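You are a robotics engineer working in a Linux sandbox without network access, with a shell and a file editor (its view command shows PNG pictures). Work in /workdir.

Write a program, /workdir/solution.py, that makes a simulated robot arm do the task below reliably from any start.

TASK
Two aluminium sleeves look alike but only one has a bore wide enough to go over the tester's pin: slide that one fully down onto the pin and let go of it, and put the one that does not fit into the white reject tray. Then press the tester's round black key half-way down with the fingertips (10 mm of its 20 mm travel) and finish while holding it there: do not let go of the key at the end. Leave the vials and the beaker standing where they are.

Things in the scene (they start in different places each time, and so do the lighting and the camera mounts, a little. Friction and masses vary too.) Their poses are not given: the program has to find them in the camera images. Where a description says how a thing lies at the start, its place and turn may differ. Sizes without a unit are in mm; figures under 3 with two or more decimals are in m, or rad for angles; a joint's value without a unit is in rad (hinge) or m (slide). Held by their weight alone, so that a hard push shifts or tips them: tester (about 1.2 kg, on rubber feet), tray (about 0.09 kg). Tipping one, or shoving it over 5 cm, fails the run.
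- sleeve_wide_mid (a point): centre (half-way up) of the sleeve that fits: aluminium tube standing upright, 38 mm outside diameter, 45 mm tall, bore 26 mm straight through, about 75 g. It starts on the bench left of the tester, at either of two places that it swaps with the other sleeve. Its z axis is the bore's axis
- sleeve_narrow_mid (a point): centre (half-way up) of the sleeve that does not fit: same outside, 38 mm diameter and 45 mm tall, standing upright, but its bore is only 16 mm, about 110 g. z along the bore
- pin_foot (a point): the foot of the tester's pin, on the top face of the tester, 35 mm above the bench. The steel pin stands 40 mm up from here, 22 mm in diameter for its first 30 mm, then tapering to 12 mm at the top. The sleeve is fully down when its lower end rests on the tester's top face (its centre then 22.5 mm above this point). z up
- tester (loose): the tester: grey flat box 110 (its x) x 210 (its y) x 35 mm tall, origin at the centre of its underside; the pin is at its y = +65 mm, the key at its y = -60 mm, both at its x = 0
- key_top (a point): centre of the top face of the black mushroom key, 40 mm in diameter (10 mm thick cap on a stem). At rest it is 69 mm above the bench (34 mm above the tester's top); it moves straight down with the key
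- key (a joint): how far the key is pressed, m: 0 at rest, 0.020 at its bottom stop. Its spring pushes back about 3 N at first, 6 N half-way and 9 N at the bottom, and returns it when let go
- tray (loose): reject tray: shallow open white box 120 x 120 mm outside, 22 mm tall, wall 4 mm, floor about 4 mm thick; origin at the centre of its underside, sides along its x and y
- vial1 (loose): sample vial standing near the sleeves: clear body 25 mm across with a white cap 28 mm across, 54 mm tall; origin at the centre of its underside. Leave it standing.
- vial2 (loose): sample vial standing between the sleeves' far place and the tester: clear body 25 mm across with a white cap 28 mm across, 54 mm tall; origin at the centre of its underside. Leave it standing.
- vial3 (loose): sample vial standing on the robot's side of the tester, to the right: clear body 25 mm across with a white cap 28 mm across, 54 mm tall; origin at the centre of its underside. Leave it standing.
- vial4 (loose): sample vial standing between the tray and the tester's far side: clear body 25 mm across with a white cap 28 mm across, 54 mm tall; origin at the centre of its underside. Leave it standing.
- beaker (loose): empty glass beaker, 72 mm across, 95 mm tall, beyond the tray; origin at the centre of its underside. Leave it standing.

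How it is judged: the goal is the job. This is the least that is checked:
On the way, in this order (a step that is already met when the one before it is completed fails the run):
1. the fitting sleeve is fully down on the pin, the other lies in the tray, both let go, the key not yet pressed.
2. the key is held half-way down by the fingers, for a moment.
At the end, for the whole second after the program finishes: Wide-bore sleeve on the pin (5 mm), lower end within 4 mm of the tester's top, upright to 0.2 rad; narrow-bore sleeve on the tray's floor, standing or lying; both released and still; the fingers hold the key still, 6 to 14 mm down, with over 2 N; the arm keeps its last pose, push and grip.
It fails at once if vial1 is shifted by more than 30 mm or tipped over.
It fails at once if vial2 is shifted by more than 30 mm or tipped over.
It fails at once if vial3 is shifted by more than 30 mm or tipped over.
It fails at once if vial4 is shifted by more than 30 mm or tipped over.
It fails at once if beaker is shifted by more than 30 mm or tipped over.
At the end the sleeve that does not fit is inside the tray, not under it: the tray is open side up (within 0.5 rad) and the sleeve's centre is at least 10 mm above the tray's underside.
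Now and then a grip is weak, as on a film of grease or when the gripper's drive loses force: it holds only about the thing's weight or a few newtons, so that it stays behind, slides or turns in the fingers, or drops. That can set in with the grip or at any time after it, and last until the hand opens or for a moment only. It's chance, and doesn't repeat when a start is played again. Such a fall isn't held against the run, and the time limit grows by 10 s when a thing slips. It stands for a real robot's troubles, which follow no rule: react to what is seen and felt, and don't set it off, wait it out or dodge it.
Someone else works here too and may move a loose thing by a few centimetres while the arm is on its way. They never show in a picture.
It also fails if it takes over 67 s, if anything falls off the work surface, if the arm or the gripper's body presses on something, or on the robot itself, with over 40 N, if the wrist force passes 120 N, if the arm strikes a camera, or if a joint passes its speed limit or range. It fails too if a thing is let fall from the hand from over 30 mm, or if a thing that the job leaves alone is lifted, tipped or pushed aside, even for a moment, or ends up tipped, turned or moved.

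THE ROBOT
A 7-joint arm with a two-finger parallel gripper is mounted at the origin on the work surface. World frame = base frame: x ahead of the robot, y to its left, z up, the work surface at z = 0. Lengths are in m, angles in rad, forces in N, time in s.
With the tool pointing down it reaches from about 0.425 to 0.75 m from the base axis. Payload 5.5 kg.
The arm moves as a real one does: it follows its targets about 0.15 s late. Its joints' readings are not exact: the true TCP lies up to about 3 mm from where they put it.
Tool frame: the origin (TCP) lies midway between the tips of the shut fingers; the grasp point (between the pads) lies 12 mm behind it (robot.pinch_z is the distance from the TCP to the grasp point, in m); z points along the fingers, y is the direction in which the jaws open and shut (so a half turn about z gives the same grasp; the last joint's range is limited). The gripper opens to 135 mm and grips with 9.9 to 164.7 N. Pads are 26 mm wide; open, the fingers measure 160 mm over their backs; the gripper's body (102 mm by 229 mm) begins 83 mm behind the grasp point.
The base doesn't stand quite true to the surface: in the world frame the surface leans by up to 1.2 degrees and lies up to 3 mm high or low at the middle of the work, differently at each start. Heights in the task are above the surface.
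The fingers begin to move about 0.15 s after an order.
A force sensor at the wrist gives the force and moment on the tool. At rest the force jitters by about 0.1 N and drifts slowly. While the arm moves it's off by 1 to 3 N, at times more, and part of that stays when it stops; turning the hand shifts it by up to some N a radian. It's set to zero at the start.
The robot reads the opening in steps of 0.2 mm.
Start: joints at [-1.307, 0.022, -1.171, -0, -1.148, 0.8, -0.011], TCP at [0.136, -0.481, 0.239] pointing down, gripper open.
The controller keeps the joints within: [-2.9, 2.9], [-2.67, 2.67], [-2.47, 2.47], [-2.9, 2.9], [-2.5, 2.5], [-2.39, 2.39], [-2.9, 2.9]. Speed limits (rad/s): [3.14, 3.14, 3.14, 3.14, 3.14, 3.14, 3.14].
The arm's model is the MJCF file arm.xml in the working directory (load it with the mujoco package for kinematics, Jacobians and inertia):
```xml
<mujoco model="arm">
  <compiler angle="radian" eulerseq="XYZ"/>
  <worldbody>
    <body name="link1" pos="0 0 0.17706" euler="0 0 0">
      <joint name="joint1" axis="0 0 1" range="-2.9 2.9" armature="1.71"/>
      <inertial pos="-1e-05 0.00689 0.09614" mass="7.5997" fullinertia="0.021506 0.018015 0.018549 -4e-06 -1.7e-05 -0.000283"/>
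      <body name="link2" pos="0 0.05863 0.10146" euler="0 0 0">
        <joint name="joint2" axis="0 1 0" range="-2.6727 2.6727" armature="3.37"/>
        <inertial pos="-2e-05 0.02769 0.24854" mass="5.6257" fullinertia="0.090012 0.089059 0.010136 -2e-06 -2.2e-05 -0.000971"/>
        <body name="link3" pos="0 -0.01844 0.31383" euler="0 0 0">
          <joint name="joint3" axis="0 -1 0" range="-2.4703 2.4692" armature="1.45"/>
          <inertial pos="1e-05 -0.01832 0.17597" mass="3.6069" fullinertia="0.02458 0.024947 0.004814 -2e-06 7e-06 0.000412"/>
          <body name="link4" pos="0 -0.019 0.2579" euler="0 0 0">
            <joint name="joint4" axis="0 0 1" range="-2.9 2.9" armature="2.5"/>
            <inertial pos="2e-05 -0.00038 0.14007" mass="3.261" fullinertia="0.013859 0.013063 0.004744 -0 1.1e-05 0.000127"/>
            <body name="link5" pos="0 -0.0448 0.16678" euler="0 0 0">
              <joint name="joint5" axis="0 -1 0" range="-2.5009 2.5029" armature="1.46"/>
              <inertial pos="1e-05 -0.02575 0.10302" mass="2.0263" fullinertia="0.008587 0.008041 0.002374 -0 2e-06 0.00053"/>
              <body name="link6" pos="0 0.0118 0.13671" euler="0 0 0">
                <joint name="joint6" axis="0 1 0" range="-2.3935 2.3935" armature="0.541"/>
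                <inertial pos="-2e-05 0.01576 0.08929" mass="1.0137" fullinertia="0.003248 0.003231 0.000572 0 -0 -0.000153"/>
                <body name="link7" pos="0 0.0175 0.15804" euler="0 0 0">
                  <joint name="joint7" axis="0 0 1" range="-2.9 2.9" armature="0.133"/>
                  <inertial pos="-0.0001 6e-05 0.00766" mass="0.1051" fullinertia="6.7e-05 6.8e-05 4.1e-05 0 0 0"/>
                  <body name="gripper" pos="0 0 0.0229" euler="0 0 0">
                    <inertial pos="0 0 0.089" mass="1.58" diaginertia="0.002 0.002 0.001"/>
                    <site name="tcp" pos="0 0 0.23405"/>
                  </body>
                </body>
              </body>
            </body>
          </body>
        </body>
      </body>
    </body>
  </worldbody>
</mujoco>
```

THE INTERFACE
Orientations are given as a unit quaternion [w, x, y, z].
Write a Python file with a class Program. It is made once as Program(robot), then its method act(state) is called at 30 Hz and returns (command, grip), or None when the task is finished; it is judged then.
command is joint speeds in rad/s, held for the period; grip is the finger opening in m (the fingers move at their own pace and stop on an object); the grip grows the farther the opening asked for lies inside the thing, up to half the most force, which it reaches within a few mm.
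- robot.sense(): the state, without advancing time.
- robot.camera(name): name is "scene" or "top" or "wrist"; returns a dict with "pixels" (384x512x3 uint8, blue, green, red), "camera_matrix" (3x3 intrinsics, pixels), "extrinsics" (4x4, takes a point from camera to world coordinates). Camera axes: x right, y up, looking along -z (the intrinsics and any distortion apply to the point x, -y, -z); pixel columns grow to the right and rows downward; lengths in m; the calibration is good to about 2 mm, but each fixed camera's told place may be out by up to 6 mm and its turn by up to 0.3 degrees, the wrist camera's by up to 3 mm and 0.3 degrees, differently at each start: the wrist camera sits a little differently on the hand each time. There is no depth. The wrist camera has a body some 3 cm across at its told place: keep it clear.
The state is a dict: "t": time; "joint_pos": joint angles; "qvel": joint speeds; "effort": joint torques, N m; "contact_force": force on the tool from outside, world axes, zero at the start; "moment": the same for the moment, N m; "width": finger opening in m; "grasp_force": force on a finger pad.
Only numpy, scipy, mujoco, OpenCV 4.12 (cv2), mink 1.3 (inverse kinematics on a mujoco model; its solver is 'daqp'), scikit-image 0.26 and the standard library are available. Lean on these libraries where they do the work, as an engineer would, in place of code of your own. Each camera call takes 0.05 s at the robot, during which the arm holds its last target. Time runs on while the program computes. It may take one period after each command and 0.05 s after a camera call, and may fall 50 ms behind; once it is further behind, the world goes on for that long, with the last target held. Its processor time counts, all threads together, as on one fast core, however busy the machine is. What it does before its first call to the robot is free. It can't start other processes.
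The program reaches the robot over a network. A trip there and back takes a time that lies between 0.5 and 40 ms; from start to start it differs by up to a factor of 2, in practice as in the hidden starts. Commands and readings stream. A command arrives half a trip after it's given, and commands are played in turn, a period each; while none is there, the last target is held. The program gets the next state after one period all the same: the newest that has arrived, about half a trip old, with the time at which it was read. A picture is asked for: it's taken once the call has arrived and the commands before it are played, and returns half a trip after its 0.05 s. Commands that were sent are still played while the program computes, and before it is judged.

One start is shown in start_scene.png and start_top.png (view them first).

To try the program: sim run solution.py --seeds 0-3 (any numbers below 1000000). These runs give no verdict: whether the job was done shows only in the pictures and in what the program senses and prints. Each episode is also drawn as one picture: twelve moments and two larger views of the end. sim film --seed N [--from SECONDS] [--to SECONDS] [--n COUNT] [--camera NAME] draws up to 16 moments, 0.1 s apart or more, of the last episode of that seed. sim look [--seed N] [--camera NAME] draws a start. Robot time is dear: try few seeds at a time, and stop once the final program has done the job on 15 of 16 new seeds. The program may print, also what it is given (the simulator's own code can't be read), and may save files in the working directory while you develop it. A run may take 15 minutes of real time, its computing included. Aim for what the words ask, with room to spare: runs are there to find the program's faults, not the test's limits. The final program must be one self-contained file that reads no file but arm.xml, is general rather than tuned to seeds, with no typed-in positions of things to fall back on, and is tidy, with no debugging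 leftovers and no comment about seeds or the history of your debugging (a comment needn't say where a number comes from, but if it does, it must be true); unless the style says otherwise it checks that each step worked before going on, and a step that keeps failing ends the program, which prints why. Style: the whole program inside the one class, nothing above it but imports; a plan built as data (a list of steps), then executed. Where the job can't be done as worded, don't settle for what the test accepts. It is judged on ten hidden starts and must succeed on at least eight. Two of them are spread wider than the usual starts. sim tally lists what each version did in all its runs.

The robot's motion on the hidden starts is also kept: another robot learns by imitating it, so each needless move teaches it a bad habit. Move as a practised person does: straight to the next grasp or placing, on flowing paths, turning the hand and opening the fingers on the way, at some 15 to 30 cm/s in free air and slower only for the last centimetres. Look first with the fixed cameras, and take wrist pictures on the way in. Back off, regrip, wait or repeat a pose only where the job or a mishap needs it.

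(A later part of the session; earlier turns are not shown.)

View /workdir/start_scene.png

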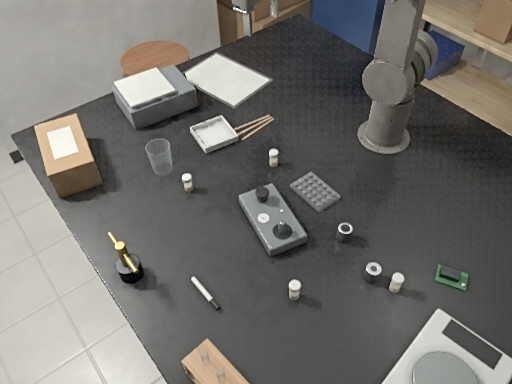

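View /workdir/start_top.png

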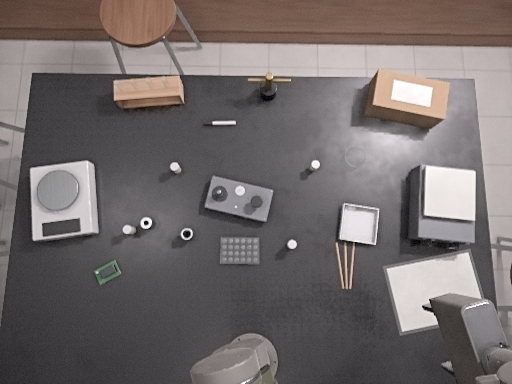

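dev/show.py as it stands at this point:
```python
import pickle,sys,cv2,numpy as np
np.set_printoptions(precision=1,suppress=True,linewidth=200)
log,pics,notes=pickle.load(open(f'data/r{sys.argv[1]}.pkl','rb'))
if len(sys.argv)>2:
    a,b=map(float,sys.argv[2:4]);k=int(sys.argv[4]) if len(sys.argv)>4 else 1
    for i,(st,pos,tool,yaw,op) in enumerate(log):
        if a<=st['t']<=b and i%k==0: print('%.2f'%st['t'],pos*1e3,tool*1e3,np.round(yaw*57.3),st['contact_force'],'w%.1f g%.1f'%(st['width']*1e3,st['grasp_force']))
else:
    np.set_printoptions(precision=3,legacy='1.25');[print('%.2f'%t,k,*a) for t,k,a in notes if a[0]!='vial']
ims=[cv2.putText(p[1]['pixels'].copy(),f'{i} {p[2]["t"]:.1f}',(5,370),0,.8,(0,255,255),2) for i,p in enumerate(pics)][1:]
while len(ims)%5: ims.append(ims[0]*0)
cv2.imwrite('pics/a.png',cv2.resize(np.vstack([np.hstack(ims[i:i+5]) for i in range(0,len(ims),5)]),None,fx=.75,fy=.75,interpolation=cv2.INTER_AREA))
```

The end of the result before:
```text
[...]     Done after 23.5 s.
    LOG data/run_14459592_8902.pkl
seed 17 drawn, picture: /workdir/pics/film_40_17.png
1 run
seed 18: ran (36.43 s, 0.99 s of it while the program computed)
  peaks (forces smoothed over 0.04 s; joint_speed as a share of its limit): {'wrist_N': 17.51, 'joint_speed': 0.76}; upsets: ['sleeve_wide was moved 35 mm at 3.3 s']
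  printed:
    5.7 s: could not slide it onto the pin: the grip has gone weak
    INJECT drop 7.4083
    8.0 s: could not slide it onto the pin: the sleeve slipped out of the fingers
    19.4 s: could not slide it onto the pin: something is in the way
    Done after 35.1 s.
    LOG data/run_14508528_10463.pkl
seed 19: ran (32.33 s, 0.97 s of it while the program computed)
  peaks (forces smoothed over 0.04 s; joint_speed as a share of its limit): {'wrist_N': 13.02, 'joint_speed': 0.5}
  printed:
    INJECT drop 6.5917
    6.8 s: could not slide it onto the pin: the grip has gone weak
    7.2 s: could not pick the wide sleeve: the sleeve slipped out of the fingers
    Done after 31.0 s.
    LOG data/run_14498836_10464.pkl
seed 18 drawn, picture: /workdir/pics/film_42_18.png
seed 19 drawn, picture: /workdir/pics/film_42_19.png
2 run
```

```bash
cd /workdir; python dev/show.py i16 | grep -v " yaw"| cut -c1-170; cp pics/a.png pics/b.png; python dev/show.py i16 6.3 11 3; python dev/show.py i18 | grep -v " yaw"| cut -c1-170;  python dev/show.py i18 16 21 2; for s in 14 15 19; do python dev/show.py i$s | grep -E "sighting|touch|in tray|on pin"; done; python dev/show.py i18 >/dev/null
```

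View /workdir/pics/b.png

View /workdir/pics/a.png

```text
3.43 3 wide sleeve 0.12552679 (array([ 0.391,  0.349, -0.057,  0.   ]), array([-65.871,  80.836, -56.659]), 0.2916666666666667, 1.0)
3.43 3 wide sleeve 0.12213647 (array([ 0.402,  0.309,  0.002, -0.   ]), array([-54.86 ,  40.018,   2.249]), 0.1388888888888889, 1.0)
3.43 3 wide sleeve 0.088112816 (array([ 0.447,  0.243, -0.003,  0.   ]), array([ -9.23 , -25.893,  -3.153]), 0.27941176470588236, 0.9444444444444444)
4.07 4 wide sleeve 0.80118084 (array([ 0.482,  0.272,  0.   , -0.   ]), array([25.95 ,  3.262,  0.115]), 1.0, 0.9027777777777778)
4.42 5 wide sleeve 0.898362 (array([ 0.482,  0.272, -0.   , -0.   ]), array([ 0.044, -0.168, -0.31 ]), 0.9861111111111112, 1.0)
5.42 6 grip (array([ 0.   , -0.001, -0.001, -0.   ]), 0.6727272727272727)
7.92 6 touch 0.0017431454100223405 [-3.55   1.09  16.889]
8.15 7 wide sleeve 0.4946195 (array([0.503, 0.115, 0.004, 0.   ]), array([-0.991, -0.491,  4.076]), 0.9230769230769231, 0.5416666666666666)
8.64 8 grip (array([-0.   ,  0.   ,  0.001, -0.   ]), 0.7777777777777778)
9.20 9 tester 0.3338868 (array([ 0.522, -0.074,  0.005, -0.092]), array([6.301, 5.545, 5.435]), 0.918918918918919, 0.5826771653543307)
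9.30 9 seat 0.52921355 0.52921355 [-1.5  0.   0. ]
9.57 10 tester 0.43380684 (array([ 0.523, -0.075,  0.006, -0.088]), array([ 0.391, -0.66 ,  0.381]), 0.9714285714285714, 0.8267716535433071)
9.66 10 seat 0.5582495 0.5582495 [-1.5  0.   0. ]
9.96 11 tester 0.49201953 (array([ 0.523, -0.076,  0.005, -0.087]), array([-0.051, -0.698, -0.75 ]), 1.0, 0.6466165413533834)
10.05 11 seat 0.40796393 0.40796393 [-1.5  0.   0. ]
11.45 11 touch -0.000221267453987109 [-2.427  1.54  11.235]
11.95 12 on pin (array([ 0.001, -0.   , -0.002, -0.   ]), 0.6363636363636364)
13.05 13 narrow sleeve 0.29495472 None
13.05 13 narrow sleeve 0.2043378 (array([ 0.477,  0.393, -0.002,  0.   ]), array([-18.522,  -0.429,  -2.336]), 0.20833333333333334, 1.0)
13.05 13 narrow sleeve 0.13778444 (array([ 0.494,  0.378, -0.004, -0.   ]), array([ -1.9  , -15.368,  -4.014]), 0.29508196721311475, 0.8472222222222222)
13.41 14 narrow sleeve 0.41879326 (array([ 0.5  ,  0.4  ,  0.002, -0.   ]), array([4.792, 6.883, 1.73 ]), 0.9705882352941176, 0.4722222222222222)
14.00 15 narrow sleeve 0.91341734 (array([ 0.501,  0.401, -0.002, -0.   ]), array([ 0.819,  1.516, -3.245]), 0.9722222222222222, 1.0)
14.99 16 grip (array([ 0.001, -0.001,  0.   ,  0.   ]), 0.7741935483870968)
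17.72 17 tray 0.3776812 (array([ 0.492, -0.377, -0.004,  0.215]), array([  7.916, -13.032,  -3.593]), 0.972972972972973, 0.4868421052631579)
17.82 17 seat 0.61276984 0.61276984 [-1.5  1.5  0. ]
18.28 18 tray 0.4455046 (array([ 0.489, -0.365, -0.001,  0.216]), array([-3.413, 12.287,  2.495]), 1.0, 0.5921052631578947)
18.38 18 seat 0.38590062 0.29671973 [-18.  18.   0.]
20.27 18 touch 0.005595540122504947 [-3.53   6.155 26.863]
20.51 19 narrow sleeve 0.5624384 (array([ 0.37 , -0.395,  0.008,  0.   ]), array([-0.631,  1.068,  7.32 ]), 0.9, 0.6944444444444444)
22.10 20 grip (array([-0.001, -0.001,  0.001,  0.   ]), 0.6833333333333333)
23.03 21 tray 0.49845147 (array([ 0.491, -0.359, -0.001,  0.219]), array([2.114, 5.524, 0.191]), 0.9534883720930233, 0.5657894736842105)
23.12 21 seat 0.33419648 0.24659008 [-18.   13.5   0. ]
23.39 22 tray 0.50289285 (array([ 0.487, -0.36 ,  0.005,  0.22 ]), array([-3.137, -1.199,  6.213]), 1.0, 0.6578947368421053)
23.48 22 seat 0.2984224 0.039114695 [-16.5  16.5   0. ]
24.15 22 touch 0.0036030393800548476 [-0.577  0.238  3.325]
24.65 23 in tray [2333, 1158, 558, 342]
25.38 24 tester 0.5471947 (array([ 0.521, -0.076,  0.002, -0.085]), array([-1.282, -0.216, -2.795]), 0.9873417721518988, 0.6220472440944882)
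25.74 25 tester 0.7051865 (array([ 0.522, -0.077,  0.003, -0.083]), array([ 0.317, -0.521,  1.056]), 0.8384615384615385, 0.9774436090225563)
25.97 26 tester 0.64110005 (array([ 0.522, -0.076,  0.003, -0.082]), array([ 0.209,  0.092, -0.127]), 0.8346456692913385, 0.9548872180451128)
27.23 26 key -7.461348808565638e-06 (5.4726042623056115, 5.351471845060587)
6.32 [495.5 176.  124.6] [491.5 226.6 120.7] [15.  0.] [ 2.5  3.9 -0.6] w35.9 g82.3
6.42 [499.1 149.5 123.6] [496.8 201.  127.7] [12.  0.] [3.4 2.3 0. ] w35.9 g5.0
6.52 [501.4 132.6 112.8] [498.7 173.1 129.4] [12.  0.] [ 3.4  1.4 -0. ] w35.9 g5.0
6.62 [502.8 123.   94. ] [499.8 149.2 125.7] [12.  0.] [ 1.7  0.5 -0.4] w35.9 g5.0
6.72 [503.4 118.2  77.2] [500.9 133.1 113.3] [13.  0.] [ 2.3  2.  -0.2] w35.9 g82.3
6.82 [503.7 116.7  62.5] [500.3 123.1  97.4] [13.  0.] [ 2.3  1.7 -1.5] w35.9 g82.3
6.92 [503.7 116.5  51.1] [503.3 118.9  83. ] [13.  0.] [3.7 1.7 0.2] w35.9 g82.3
7.02 [503.7 116.5  42.7] [504.7 117.4  67.8] [13.  0.] [ 3.4  2.7 -1.9] w35.9 g82.3
7.12 [503.7 116.5  38. ] [504.3 116.9  54.6] [13.  0.] [ 2.5  2.7 -2. ] w35.9 g82.3
7.22 [503.7 116.5  34.5] [504.1 116.8  45.4] [13.  0.] [ 2.3  2.4 -1.8] w35.9 g82.3
7.32 [503.7 116.5  31. ] [504.1 116.7  39.6] [13.  0.] [ 2.7  2.3 -1.1] w35.9 g82.3
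7.42 [503.7 116.5  27.5] [504.2 116.7  35.3] [13.  0.] [ 2.5  2.7 -1. ] w35.9 g82.3
7.52 [503.7 116.5  24.4] [504.2 116.7  31.5] [13.  0.] [ 2.1  2.2 -0.6] w35.9 g82.3
7.62 [503.7 116.5  22.2] [504.2 116.7  27.9] [13.  0.] [ 2.6  2.  -0.7] w35.9 g82.3
7.72 [503.7 116.5  20.6] [504.2 116.7  24.9] [13.  0.] [ 3.2  2.4 -1.1] w35.9 g82.3
7.82 [503.7 116.5  19.4] [504.2 116.7  22.7] [13.  0.] [ 2.6  2.3 -1.3] w35.9 g82.3
7.92 [503.7 116.5  21.3] [504.2 116.7  21.3] [13.  0.] [-0.7  2.8 15.6] w35.9 g82.3
8.02 [503.7 116.5  21.3] [504.5 116.7  21.3] [13.  0.] [ 0.8  2.2 10.7] w35.9 g82.3
8.12 [503.7 116.5  21.3] [504.4 116.7  21.2] [13.  0.] [ 1.5  2.4 -1.2] w39.3 g0.0
8.28 [503.5 116.2  22. ] [504.5 116.7  21.2] [13.  0.] [ 2.6  2.7 -0.4] w60.2 g0.0
8.38 [503.5 116.2  22. ] [504.5 116.7  21.2] [13.  0.] [2.7 2.6 0. ] w61.8 g0.0
8.47 [503.5 116.2  22. ] [504.5 116.7  21.2] [13.  0.] [ 2.6  2.9 -0.2] w53.8 g0.0
8.57 [503.5 116.2  22. ] [504.5 116.7  21.2] [13.  0.] [2.4 3.3 2.5] w36.2 g37.6
8.73 [503.6 115.6  25.7] [504.5 116.7  21.2] [13.  0.] [2.5 3.  1.1] w35.9 g82.3
8.83 [503.7 114.6  40.3] [504.6 116.2  21.2] [12.  0.] [2.6 3.4 1.3] w35.9 g82.3
8.93 [503.8 113.6  60.3] [503.3 115.1  25.2] [12.  0.] [ 2.9  2.7 -3.8] w35.9 g82.3
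9.03 [504.  112.6  80.3] [503.  114.1  41.3] [12.  0.] [ 3.2  3.8 -1.6] w35.9 g82.3
9.13 [504.5 108.8  99.7] [504.2 113.4  62. ] [11.  0.] [ 2.4  3.6 -0.1] w35.9 g82.3
9.30 [507.   94.5 113.2] [505.8 109.1  94. ] [7. 0.] [2.6 2.3 1.2] w35.9 g82.3
9.40 [512.2  70.3 122.2] [506.5 103.2 104.5] [3. 0.] [ 1.7  4.  -2. ] w35.9 g82.3
9.50 [517.9  44.  127.2] [509.2  88.1 114.4] [1. 0.] [ 1.4  3.5 -0.9] w35.9 g82.3
9.66 [522.5  22.7 127.4] [517.7  52.7 127.9] [-1.  0.] [ 2.9 -1.3 -0.5] w35.9 g82.3
9.76 [525.8   7.2 122.7] [521.   36.7 132.1] [-1.  0.] [2.8 2.4 0. ] w35.9 g82.3
9.86 [528.   -2.7 116.7] [522.4  20.5 130.9] [-1.  0.] [ 3.6  1.2 -0.8] w35.9 g82.3
9.96 [529.   -8.  109.7] [523.8   7.  126.2] [-1.  0.] [ 2.3  2.3 -1.3] w35.9 g82.3
10.12 [529.3 -10.1 102.3] [528.8  -4.7 118.9] [-1.  0.] [ 2.9  1.6 -0.3] w35.9 g82.3
10.22 [529.4 -10.5  97.3] [529.8  -8.  111.6] [-1.  0.] [ 2.6  1.7 -2. ] w35.9 g82.3
10.32 [529.4 -10.5  92.3] [529.7  -9.6 104.3] [-1.  0.] [ 2.8  1.6 -1.2] w35.9 g82.3
10.42 [529.4 -10.5  87.3] [529.7 -10.1  98.2] [-1.  0.] [ 2.3  2.1 -1.4] w35.9 g82.3
10.52 [529.4 -10.5  82.3] [529.7 -10.3  92.7] [-1.  0.] [ 2.4  2.3 -1.2] w35.9 g82.3
10.62 [529.4 -10.5  77.3] [529.8 -10.4  87.4] [-1.  0.] [ 2.6  1.6 -0.8] w35.9 g82.3
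10.72 [529.4 -10.5  72.3] [529.8 -10.4  82.3] [-1.  0.] [ 3.1  2.3 -0.4] w35.9 g82.3
10.82 [529.4 -10.5  67.3] [529.8 -10.4  77.2] [-1.  0.] [ 2.3  2.2 -0.2] w35.9 g82.3
10.92 [529.4 -10.5  62.6] [529.9 -10.5  72.2] [-1.  0.] [ 2.2  2.6 -0.1] w35.9 g82.3
3.13 3 wide sleeve 0.90270877 (array([ 0.474,  0.16 ,  0.003, -0.   ]), array([ 2.058, -0.756,  2.987]), 0.8472222222222222, 1.0)
3.49 4 wide sleeve 0.16762647 (array([ 0.414,  0.104, -0.005, -0.   ]), array([-59.249, -55.899,  -7.695]), 0.3888888888888889, 1.0)
3.49 4 wide sleeve 0.11879937 (array([ 0.475,  0.177,  0.004, -0.   ]), array([ 1.167, 16.902,  0.584]), 0.2826086956521739, 0.6388888888888888)
3.49 4 wide sleeve 0.08581446 None
4.06 5 wide sleeve 0.6908008 (array([ 0.505,  0.177,  0.003, -0.   ]), array([31.225, 17.012, -0.234]), 1.0, 0.7638888888888888)
4.45 6 wide sleeve 0.92214024 (array([ 0.506,  0.177,  0.003, -0.   ]), array([ 1.025,  0.175, -0.22 ]), 0.9722222222222222, 1.0)
5.47 7 grip (array([-0.001, -0.   ,  0.   , -0.   ]), 0.6964285714285714)
5.70 7 touch 0.0008644695501560523 [ 0.318 -0.303  0.   ]
5.93 8 wide sleeve 0.5556406 (array([ 0.506,  0.177,  0.004, -0.   ]), array([0.374, 0.503, 1.346]), 0.9555555555555556, 0.625)
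6.42 9 grip (array([ 0.   , -0.   , -0.001, -0.   ]), 0.7192982456140351)
7.08 10 tester 0.3119601 (array([ 0.535, -0.029,  0.006, -0.409]), array([-5.155,  2.673,  5.506]), 0.7567567567567568, 0.5826771653543307)
7.17 10 seat 0.5269718 0.5269718 [-3.  -1.5  0. ]
7.44 11 tester 0.45256385 (array([ 0.544, -0.034,  0.006, -0.259]), array([ 9.401, -4.362,  0.505]), 0.8349514563106796, 0.8110236220472441)
7.54 11 seat 0.563154 0.563154 [-3.  0.  0.]
7.88 12 tester 0.5059762 (array([ 0.545, -0.034,  0.003, -0.252]), array([ 0.413, -0.096, -2.539]), 0.9655172413793104, 0.6541353383458647)
7.97 12 seat 0.21496922 -0.02089765 [-13.5  -3.    0. ]
8.80 13 tester 0.80516845 (array([ 0.545, -0.033,  0.003, -0.25 ]), array([-0.095,  0.294, -0.02 ]), 0.9931506849315068, 1.0)
8.80 13 on pin (array([ 0.01 , -0.003, -0.046, -0.   ]), 0.3472222222222222)
8.80 13 cands [(0.23792806, array([0.527, 0.146, 0.003, 0.   ]), False), (0.23170057, array([ 0.495, -0.086,  0.038,  0.   ]), False), (0.84514177, array([0.549, 0.144, 0
8.80 13 sighting 0.8495631 [0.547 0.144 0.003 1.611] True
9.87 14 tester 0.5607325 (array([ 0.545, -0.032,  0.004, -0.252]), array([0.129, 1.097, 0.96 ]), 1.0, 0.9291338582677166)
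9.87 14 on pin (array([ 0.   ,  0.001, -0.012,  0.   ]), 0.3472222222222222)
9.87 14 cands [(0.22148134, array([0.558, 0.142, 0.004, 0.   ]), False), (0.20326865, array([ 0.558, -0.052,  0.039,  0.   ]), False), (0.87457836, array([0.549, 0.146, 0
9.87 14 sighting 0.8798334 [0.549 0.146 0.004 1.571] True
9.87 14 lying [0.549 0.146 0.004 1.571] [[ 1.571 -0.6  ]
 [ 1.571 -0.45 ]
 [ 1.571 -0.3  ]
 [-1.571 -0.6  ]
 [-1.571 -0.45 ]
 [-1.571 -0.3  ]] [0.006 0.02  0.028 0.013 0.024 0.033] 1
15.79 14 touch -0.002303842107660145 [0.245 1.143 4.725]
17.93 15 wide sleeve 0.9316485 (array([0.672, 0.11 , 0.004, 1.571]), array([ 2.845, -0.312,  0.059]), 1.0, 1.0)
19.09 16 grip (array([ 0.001, -0.   ,  0.001, -0.   ]), 0.7857142857142857)
20.85 16 touch 0.0006204369055179577 [-3.708  0.44  10.826]
21.08 17 wide sleeve 0.5382184 (array([0.671, 0.111, 0.005, 1.571]), array([-2.204,  0.463,  0.808]), 0.9545454545454546, 0.6111111111111112)
21.57 18 grip (array([ 0.,  0., -0., -0.]), 0.7777777777777778)
22.07 19 tester 0.3116526 (array([ 0.544, -0.033,  0.006, -0.252]), array([-0.598, -0.516,  1.68 ]), 1.0, 0.5642857142857143)
22.16 19 seat 0.5099993 0.5099993 [-3.  0.  0.]
22.43 20 tester 0.46675977 (array([ 0.543, -0.034,  0.004, -0.247]), array([-0.878, -1.182, -1.693]), 0.75, 0.8)
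22.52 20 seat 0.5101495 0.5101495 [-3.  -1.5  0. ]
22.95 21 tester 0.61777484 (array([ 0.544, -0.034,  0.003, -0.253]), array([ 0.796,  0.374, -0.992]), 0.9619047619047619, 0.7894736842105263)
23.04 21 seat 0.32056156 0.32056153 [-3.  0.  0.]
24.48 21 touch -0.0006881246299644053 [-2.98  -0.437 12.079]
24.98 22 on pin (array([-0.001, -0.001,  0.   , -0.   ]), 0.8636363636363636)
25.68 23 narrow sleeve 0.893909 (array([ 0.512,  0.312,  0.007, -0.   ]), array([ 1.822, -3.333,  7.341]), 0.5694444444444444, 1.0)
25.68 23 narrow sleeve 0.2623545 (array([ 0.441,  0.318,  0.009, -0.   ]), array([-69.612,   2.625,   9.207]), 0.38235294117647056, 0.9444444444444444)
25.68 23 narrow sleeve 0.24990053 (array([ 0.519,  0.249,  0.026, -0.   ]), array([  8.82 , -66.003,  25.688]), 0.1527777777777778, 1.0)
26.03 24 narrow sleeve 0.91759384 (array([0.512, 0.313, 0.007, 0.   ]), array([ 1.848, -1.659,  6.898]), 0.6944444444444444, 1.0)
26.60 25 narrow sleeve 0.9218381 (array([0.513, 0.314, 0.002, 0.   ]), array([ 1.072,  0.222, -4.512]), 0.9861111111111112, 1.0)
27.59 26 grip (array([ 0., -0., -0.,  0.]), 0.6935483870967742)
30.46 27 tray 0.47405228 (array([ 0.542, -0.356,  0.003,  0.045]), array([ 1.711, -8.418,  2.542]), 0.926829268292683, 0.5394736842105263)
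30.55 27 seat 0.6476475 0.6476475 [0.  1.5 0. ]
30.78 28 tray 0.5263473 (array([ 0.542, -0.356,  0.001,  0.048]), array([-0.069,  0.748, -1.949]), 1.0, 0.618421052631579)
30.88 28 seat 0.5537231 0.5537231 [0.  1.5 0. ]
31.81 28 touch 0.00062854063030654 [-1.957  1.639  9.028]
32.31 29 in tray [2082, 1317, 887, 621]
33.20 30 tester 0.5728942 (array([ 0.542, -0.033,  0.004, -0.237]), array([-1.637,  0.944,  0.86 ]), 0.7865168539325843, 0.6357142857142857)
33.56 31 tester 0.70299894 (array([ 0.544, -0.033,  0.003, -0.246]), array([ 1.312, -0.057, -0.779]), 0.8615384615384616, 0.9774436090225563)
33.79 32 tester 0.55775064 (array([ 0.544, -0.033,  0.003, -0.246]), array([ 0.257, -0.556, -0.335]), 0.8677685950413223, 0.9097744360902256)
35.12 32 key -0.002046616539327528 (5.172950225861388, 5.382242494542879)
16.02 [671.  106.   21.2] [671.6 106.3  21.5] [113.  54.] [ 4.2 -2.6  2.4] w44.1 g0.0
16.09 [671.  106.   21.2] [671.6 106.2  21.6] [113.  54.] [ 4.4 -2.6  2.4] w55.7 g0.0
16.16 [671.  106.   21.2] [671.6 106.2  21.7] [113.  54.] [ 4.4 -2.7  2.5] w60.5 g0.0
16.23 [671.  106.   22.4] [671.6 106.2  21.8] [113.  54.] [ 4.5 -2.6  2.5] w61.6 g0.0
16.29 [671.  106.   28.5] [671.6 106.2  21.9] [113.  54.] [ 4.7 -2.5  2.1] w61.9 g0.0
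16.36 [671.  106.   39.5] [671.4 106.1  22.4] [113.  54.] [ 4.7 -2.6  1.9] w61.9 g0.0
16.43 [671.  106.   52.8] [670.8 105.5  23.5] [113.  54.] [ 3.9 -2.4  0.1] w61.9 g0.0
16.49 [671.  106.   66.2] [670.5 105.3  28.5] [113.  54.] [ 4.7 -3.4 -0.2] w61.9 g0.0
16.56 [671.  106.   79.5] [671.8 106.7  38.5] [113.  54.] [ 5.  -3.8  1.3] w61.9 g0.0
16.62 [670.5 107.1  92.8] [672.6 108.   51.5] [112.  54.] [ 4.3 -2.8  1. ] w61.9 g0.0
16.69 [669.6 109.3 104.6] [672.4 107.7  66.3] [111.  52.] [ 4.3 -2.7  1.9] w61.9 g0.0
16.76 [669.2 110.3 113.8] [672.4 108.3  81.7] [108.  49.] [ 2.8 -4.3 -1.2] w61.9 g0.0
16.82 [669.1 110.6 120.6] [673.9 110.3  98. ] [104.  46.] [ 4.3 -2.2  1.4] w61.9 g0.0
16.89 [669.  110.6 125. ] [672.6 110.7 112. ] [98. 44.] [ 3.1 -3.4  2.6] w61.9 g0.0
16.96 [669.  110.6 127.5] [671.7 111.8 123.5] [92. 41.] [ 1.  -1.5  2.7] w61.9 g0.0
17.02 [669.  110.6 128.6] [671.6 112.4 130.5] [87. 38.] [ 3.1 -2.   3.1] w61.9 g0.0
17.09 [669.  110.6 128.9] [671.3 112.3 134.6] [81. 35.] [ 4.5 -3.2  2.3] w61.9 g0.0
17.16 [669.  110.6 129. ] [670.8 112.  136.6] [75. 32.] [ 3.7 -2.3  1.5] w61.9 g0.0
17.23 [669.  110.6 129. ] [670.5 111.6 137.3] [70. 29.] [ 3.9 -2.7  1.5] w61.9 g0.0
17.29 [669.  110.6 129. ] [670.1 111.2 137.3] [64. 26.] [ 3.5 -3.4  1. ] w61.9 g0.0
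17.36 [669.  110.6 126.6] [669.8 110.9 137. ] [58. 24.] [ 4.  -3.7  1.1] w61.9 g0.0
17.43 [669.  110.6 121.8] [669.5 110.5 136.4] [52. 21.] [ 3.7 -3.7  1.7] w61.9 g0.0
17.49 [669.  110.6 115.2] [669.5 110.1 134.6] [47. 18.] [ 0.9 -4.4  4.9] w61.9 g0.0
17.56 [669.  110.6 108.1] [668.2 109.6 129.1] [41. 15.] [ 0.7 -2.5  0.9] w61.9 g0.0
17.62 [669.  110.6 100.8] [668.6 109.5 124.1] [35. 12.] [ 2.7 -2.9  0.4] w61.9 g0.0
17.69 [669.  110.6  93.3] [669.4 109.3 118. ] [30.  9.] [ 2.3 -4.   1. ] w61.9 g0.0
17.76 [669.  110.6  85.8] [669.9 109.1 111.2] [25.  6.] [ 1.2 -3.1  1.6] w61.9 g0.0
17.82 [669.  110.6  79.1] [670.2 109.2 104.1] [21.  4.] [ 1.2 -2.9  0.3] w61.9 g0.0
17.89 [669.  110.6  73.4] [670.6 109.4  97. ] [18.  2.] [ 1.7 -3.3 -0.2] w61.9 g0.0
18.02 [670.9 110.4  69.7] [671.1 110.1  85. ] [15.  1.] [ 1.2 -4.6 -1.3] w61.9 g0.0
18.09 [671.6 110.4  65.9] [670.8 110.2  81.5] [13.  0.] [ 1.  -3.2  1. ] w61.9 g0.0
18.16 [671.8 110.3  58.6] [671.5 110.1  78.2] [11.  0.] [ 1.2 -3.   0.8] w61.9 g0.0
18.23 [671.9 110.3  48.8] [672.2 110.1  74.5] [10.  0.] [ 0.9 -3.6  2.1] w61.9 g0.0
18.29 [671.9 110.3  40.4] [671.5 109.9  68.9] [10.  0.] [ 0.5 -4.1  1.8] w61.9 g0.0
18.36 [671.9 110.3  33.3] [670.2 109.7  61. ] [10.  0.] [ 0.5 -3.6  0.4] w61.9 g0.0
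18.43 [671.9 110.3  28.2] [670.5 109.8  52.3] [9. 0.] [ 0.3 -3.5 -0.4] w61.9 g0.0
18.49 [671.9 110.3  25.2] [671.4 110.4  43.9] [9. 0.] [ 1.1 -3.2 -0.4] w61.9 g0.0
18.56 [671.9 110.3  23.7] [671.9 110.8  37.3] [9. 0.] [ 0.1 -3.  -0.7] w61.9 g0.0
18.62 [671.9 110.3  23.4] [672.2 110.7  32.5] [9. 0.] [ 1.2 -3.  -0.3] w61.9 g0.0
18.69 [671.9 110.3  23.4] [672.4 110.5  29.3] [9. 0.] [ 1.2 -3.6 -0.7] w61.9 g0.0
18.76 [671.9 110.3  23.4] [672.5 110.3  27.3] [9. 0.] [ 0.4 -3.6 -0.3] w61.9 g0.0
18.82 [671.9 110.3  23.4] [672.6 110.2  26.1] [9. 0.] [ 0.8 -3.1  0. ] w61.9 g0.0
18.89 [671.9 110.3  23.4] [673.  110.2  25.2] [9. 0.] [ 0.8 -2.8 -0.2] w58.7 g0.0
18.96 [671.9 110.3  23.4] [673.4 110.3  24.6] [9. 0.] [ 1.  -2.4  0. ] w48.0 g0.0
19.02 [671.9 110.3  23.4] [673.8 110.4  24.1] [9. 0.] [-1.8 -2.6 10.2] w37.0 g82.8
19.09 [671.6 110.1  24.6] [674.5 110.5  24.1] [9. 0.] [-3.4 -3.1 17. ] w36.8 g82.3
19.22 [675.5 110.6  29.8] [675.7 110.7  24.1] [9. 0.] [-2.2 -3.1 12.8] w36.8 g82.3
19.28 [675.5 110.6  38.3] [675.7 110.7  24.2] [9. 0.] [ 2.1 -2.6  0.3] w36.8 g82.3
19.35 [675.5 110.6  51.1] [674.5 110.5  25.8] [9. 0.] [ 0.8 -3.1 -2. ] w36.8 g82.3
19.42 [674.3 110.5  63.1] [674.  110.4  31.1] [9. 0.] [ 0.5 -3.2 -1.6] w36.8 g82.3
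19.48 [672.6 110.4  70.2] [674.4 110.5  39.3] [9. 0.] [ 1.3 -2.5 -2.6] w36.8 g82.4
19.55 [672.1 110.3  72.4] [675.7 110.7  50.5] [9. 0.] [ 1.9 -4.6 -0.4] w36.8 g82.3
19.62 [671.9 110.3  69.8] [676.3 110.8  61.1] [9. 0.] [ 1.2 -3.5  0.7] w36.8 g82.4
19.68 [671.9 110.3  62.4] [675.3 110.6  67.6] [9. 0.] [ 0.5 -3.3  1.4] w36.8 g82.3
19.75 [671.9 110.3  55.1] [674.7 110.5  69.5] [9. 0.] [ 1.1 -2.9 -0.5] w36.8 g82.3
19.82 [671.9 110.3  49.1] [673.9 110.4  68.8] [9. 0.] [ 1.4 -2.5  1.7] w36.8 g82.3
19.88 [671.9 110.3  44.7] [670.5 109.9  64.1] [9. 0.] [-0.9 -3.3  0.2] w36.8 g82.3
19.95 [671.9 110.3  42. ] [670.2 109.8  58.6] [9. 0.] [ 1.  -2.8 -0.4] w36.8 g82.3
20.02 [671.9 110.3  39.6] [671.7 110.   54. ] [9. 0.] [ 1.1 -2.3 -0.8] w36.8 g82.4
20.08 [671.9 110.3  37.3] [672.5 110.6  50.5] [9. 0.] [ 1.5 -2.6 -0.8] w36.8 g82.3
20.15 [671.9 110.3  35. ] [672.9 110.9  47.6] [9. 0.] [ 1.2 -3.   0.4] w36.8 g82.3
20.22 [671.9 110.3  32.6] [672.9 110.9  44.1] [9. 0.] [ 0.7 -3.4 -0.5] w36.8 g82.4
20.28 [671.9 110.3  30.3] [672.7 110.9  40.5] [9. 0.] [ 0.9 -2.7 -0.7] w36.8 g82.3
20.35 [671.9 110.3  28.3] [672.5 110.9  37.2] [9. 0.] [ 1.6 -3.2 -0.7] w36.8 g82.3
20.42 [671.9 110.3  26.8] [672.4 110.9  34.2] [9. 0.] [ 1.2 -2.3 -0.3] w36.8 g82.4
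20.48 [671.9 110.3  25.5] [672.3 110.8  31.5] [9. 0.] [ 0.7 -2.6 -0.6] w36.8 g82.3
20.55 [671.9 110.3  24.5] [672.3 110.8  29.4] [9. 0.] [ 1.  -2.3 -0.4] w36.8 g82.4
20.62 [671.9 110.3  23.7] [672.3 110.8  27.7] [9. 0.] [ 0.4 -2.5 -1. ] w36.8 g82.3
20.68 [671.9 110.3  22.9] [672.3 110.8  26.3] [9. 0.] [ 0.4 -2.6 -0.9] w36.8 g82.3
20.75 [671.9 110.3  22.1] [672.3 110.8  25.3] [9. 0.] [ 1.  -2.7 -0.7] w36.8 g82.3
20.82 [671.9 110.3  21.3] [672.3 110.8  24.3] [9. 0.] [ 1.3 -2.9 -0.8] w36.8 g82.3
20.88 [671.9 110.3  24. ] [672.4 110.9  24. ] [9. 0.] [-3.3 -2.9 14.2] w36.8 g82.3
20.95 [671.9 110.3  24. ] [672.6 110.9  24. ] [9. 0.] [-2.7 -3.1 14. ] w36.8 g82.4
8.82 9 touch -0.003156057297555047 [-2.557  0.139 10.037]
9.36 10 on pin (array([ 0.   ,  0.   , -0.006,  0.   ]), 0.7142857142857143)
14.13 15 in tray [0, 0, 0, 0]
14.13 15 sighting 0.8779781 [0.511 0.048 0.033 0.   ] False
19.61 22 touch -0.0036169151499963748 [-2.779  1.579 12.912]
20.14 23 in tray [2388, 1472, 876, 597]
7.96 7 touch 0.0014823579650624363 [-2.699 -1.247  9.755]
8.46 8 on pin (array([-0.002, -0.001,  0.006, -0.   ]), 0.609375)
13.84 14 in tray [0, 0, 0, 0]
13.84 14 sighting 0.8437841 [ 0.441  0.051 -0.003  1.309] True
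14.43 15 in tray [0, 0, 0, 0]
14.43 15 sighting 0.84623086 [ 0.441  0.051 -0.003  1.309] True
20.12 18 touch 0.00046031326590776755 [-0.213 -0.07   5.066]
20.65 19 in tray [2537, 1578, 996, 683]
8.22 7 on pin (array([ 0.005, -0.002, -0.001, -0.   ]), 0.20833333333333334)
8.22 7 sighting 0.8401511 [0.492 0.268 0.    0.785] True
9.01 8 on pin (array([-0.008,  0.004,  0.019, -0.   ]), 0.19444444444444445)
9.01 8 sighting 0.86868656 [ 0.492  0.27  -0.     0.785] True
14.53 8 touch -0.0019402040970941462 [0.847 0.325 3.69 ]
20.32 11 touch 0.0027377456569380038 [-1.287 -0.095  7.665]
20.82 12 on pin (array([-0.001,  0.   ,  0.003, -0.   ]), 0.9538461538461539)
27.73 18 touch -6.658368340591025e-05 [ 0.124 -0.489  8.053]
28.23 19 in tray [2314, 1217, 693, 373]
```

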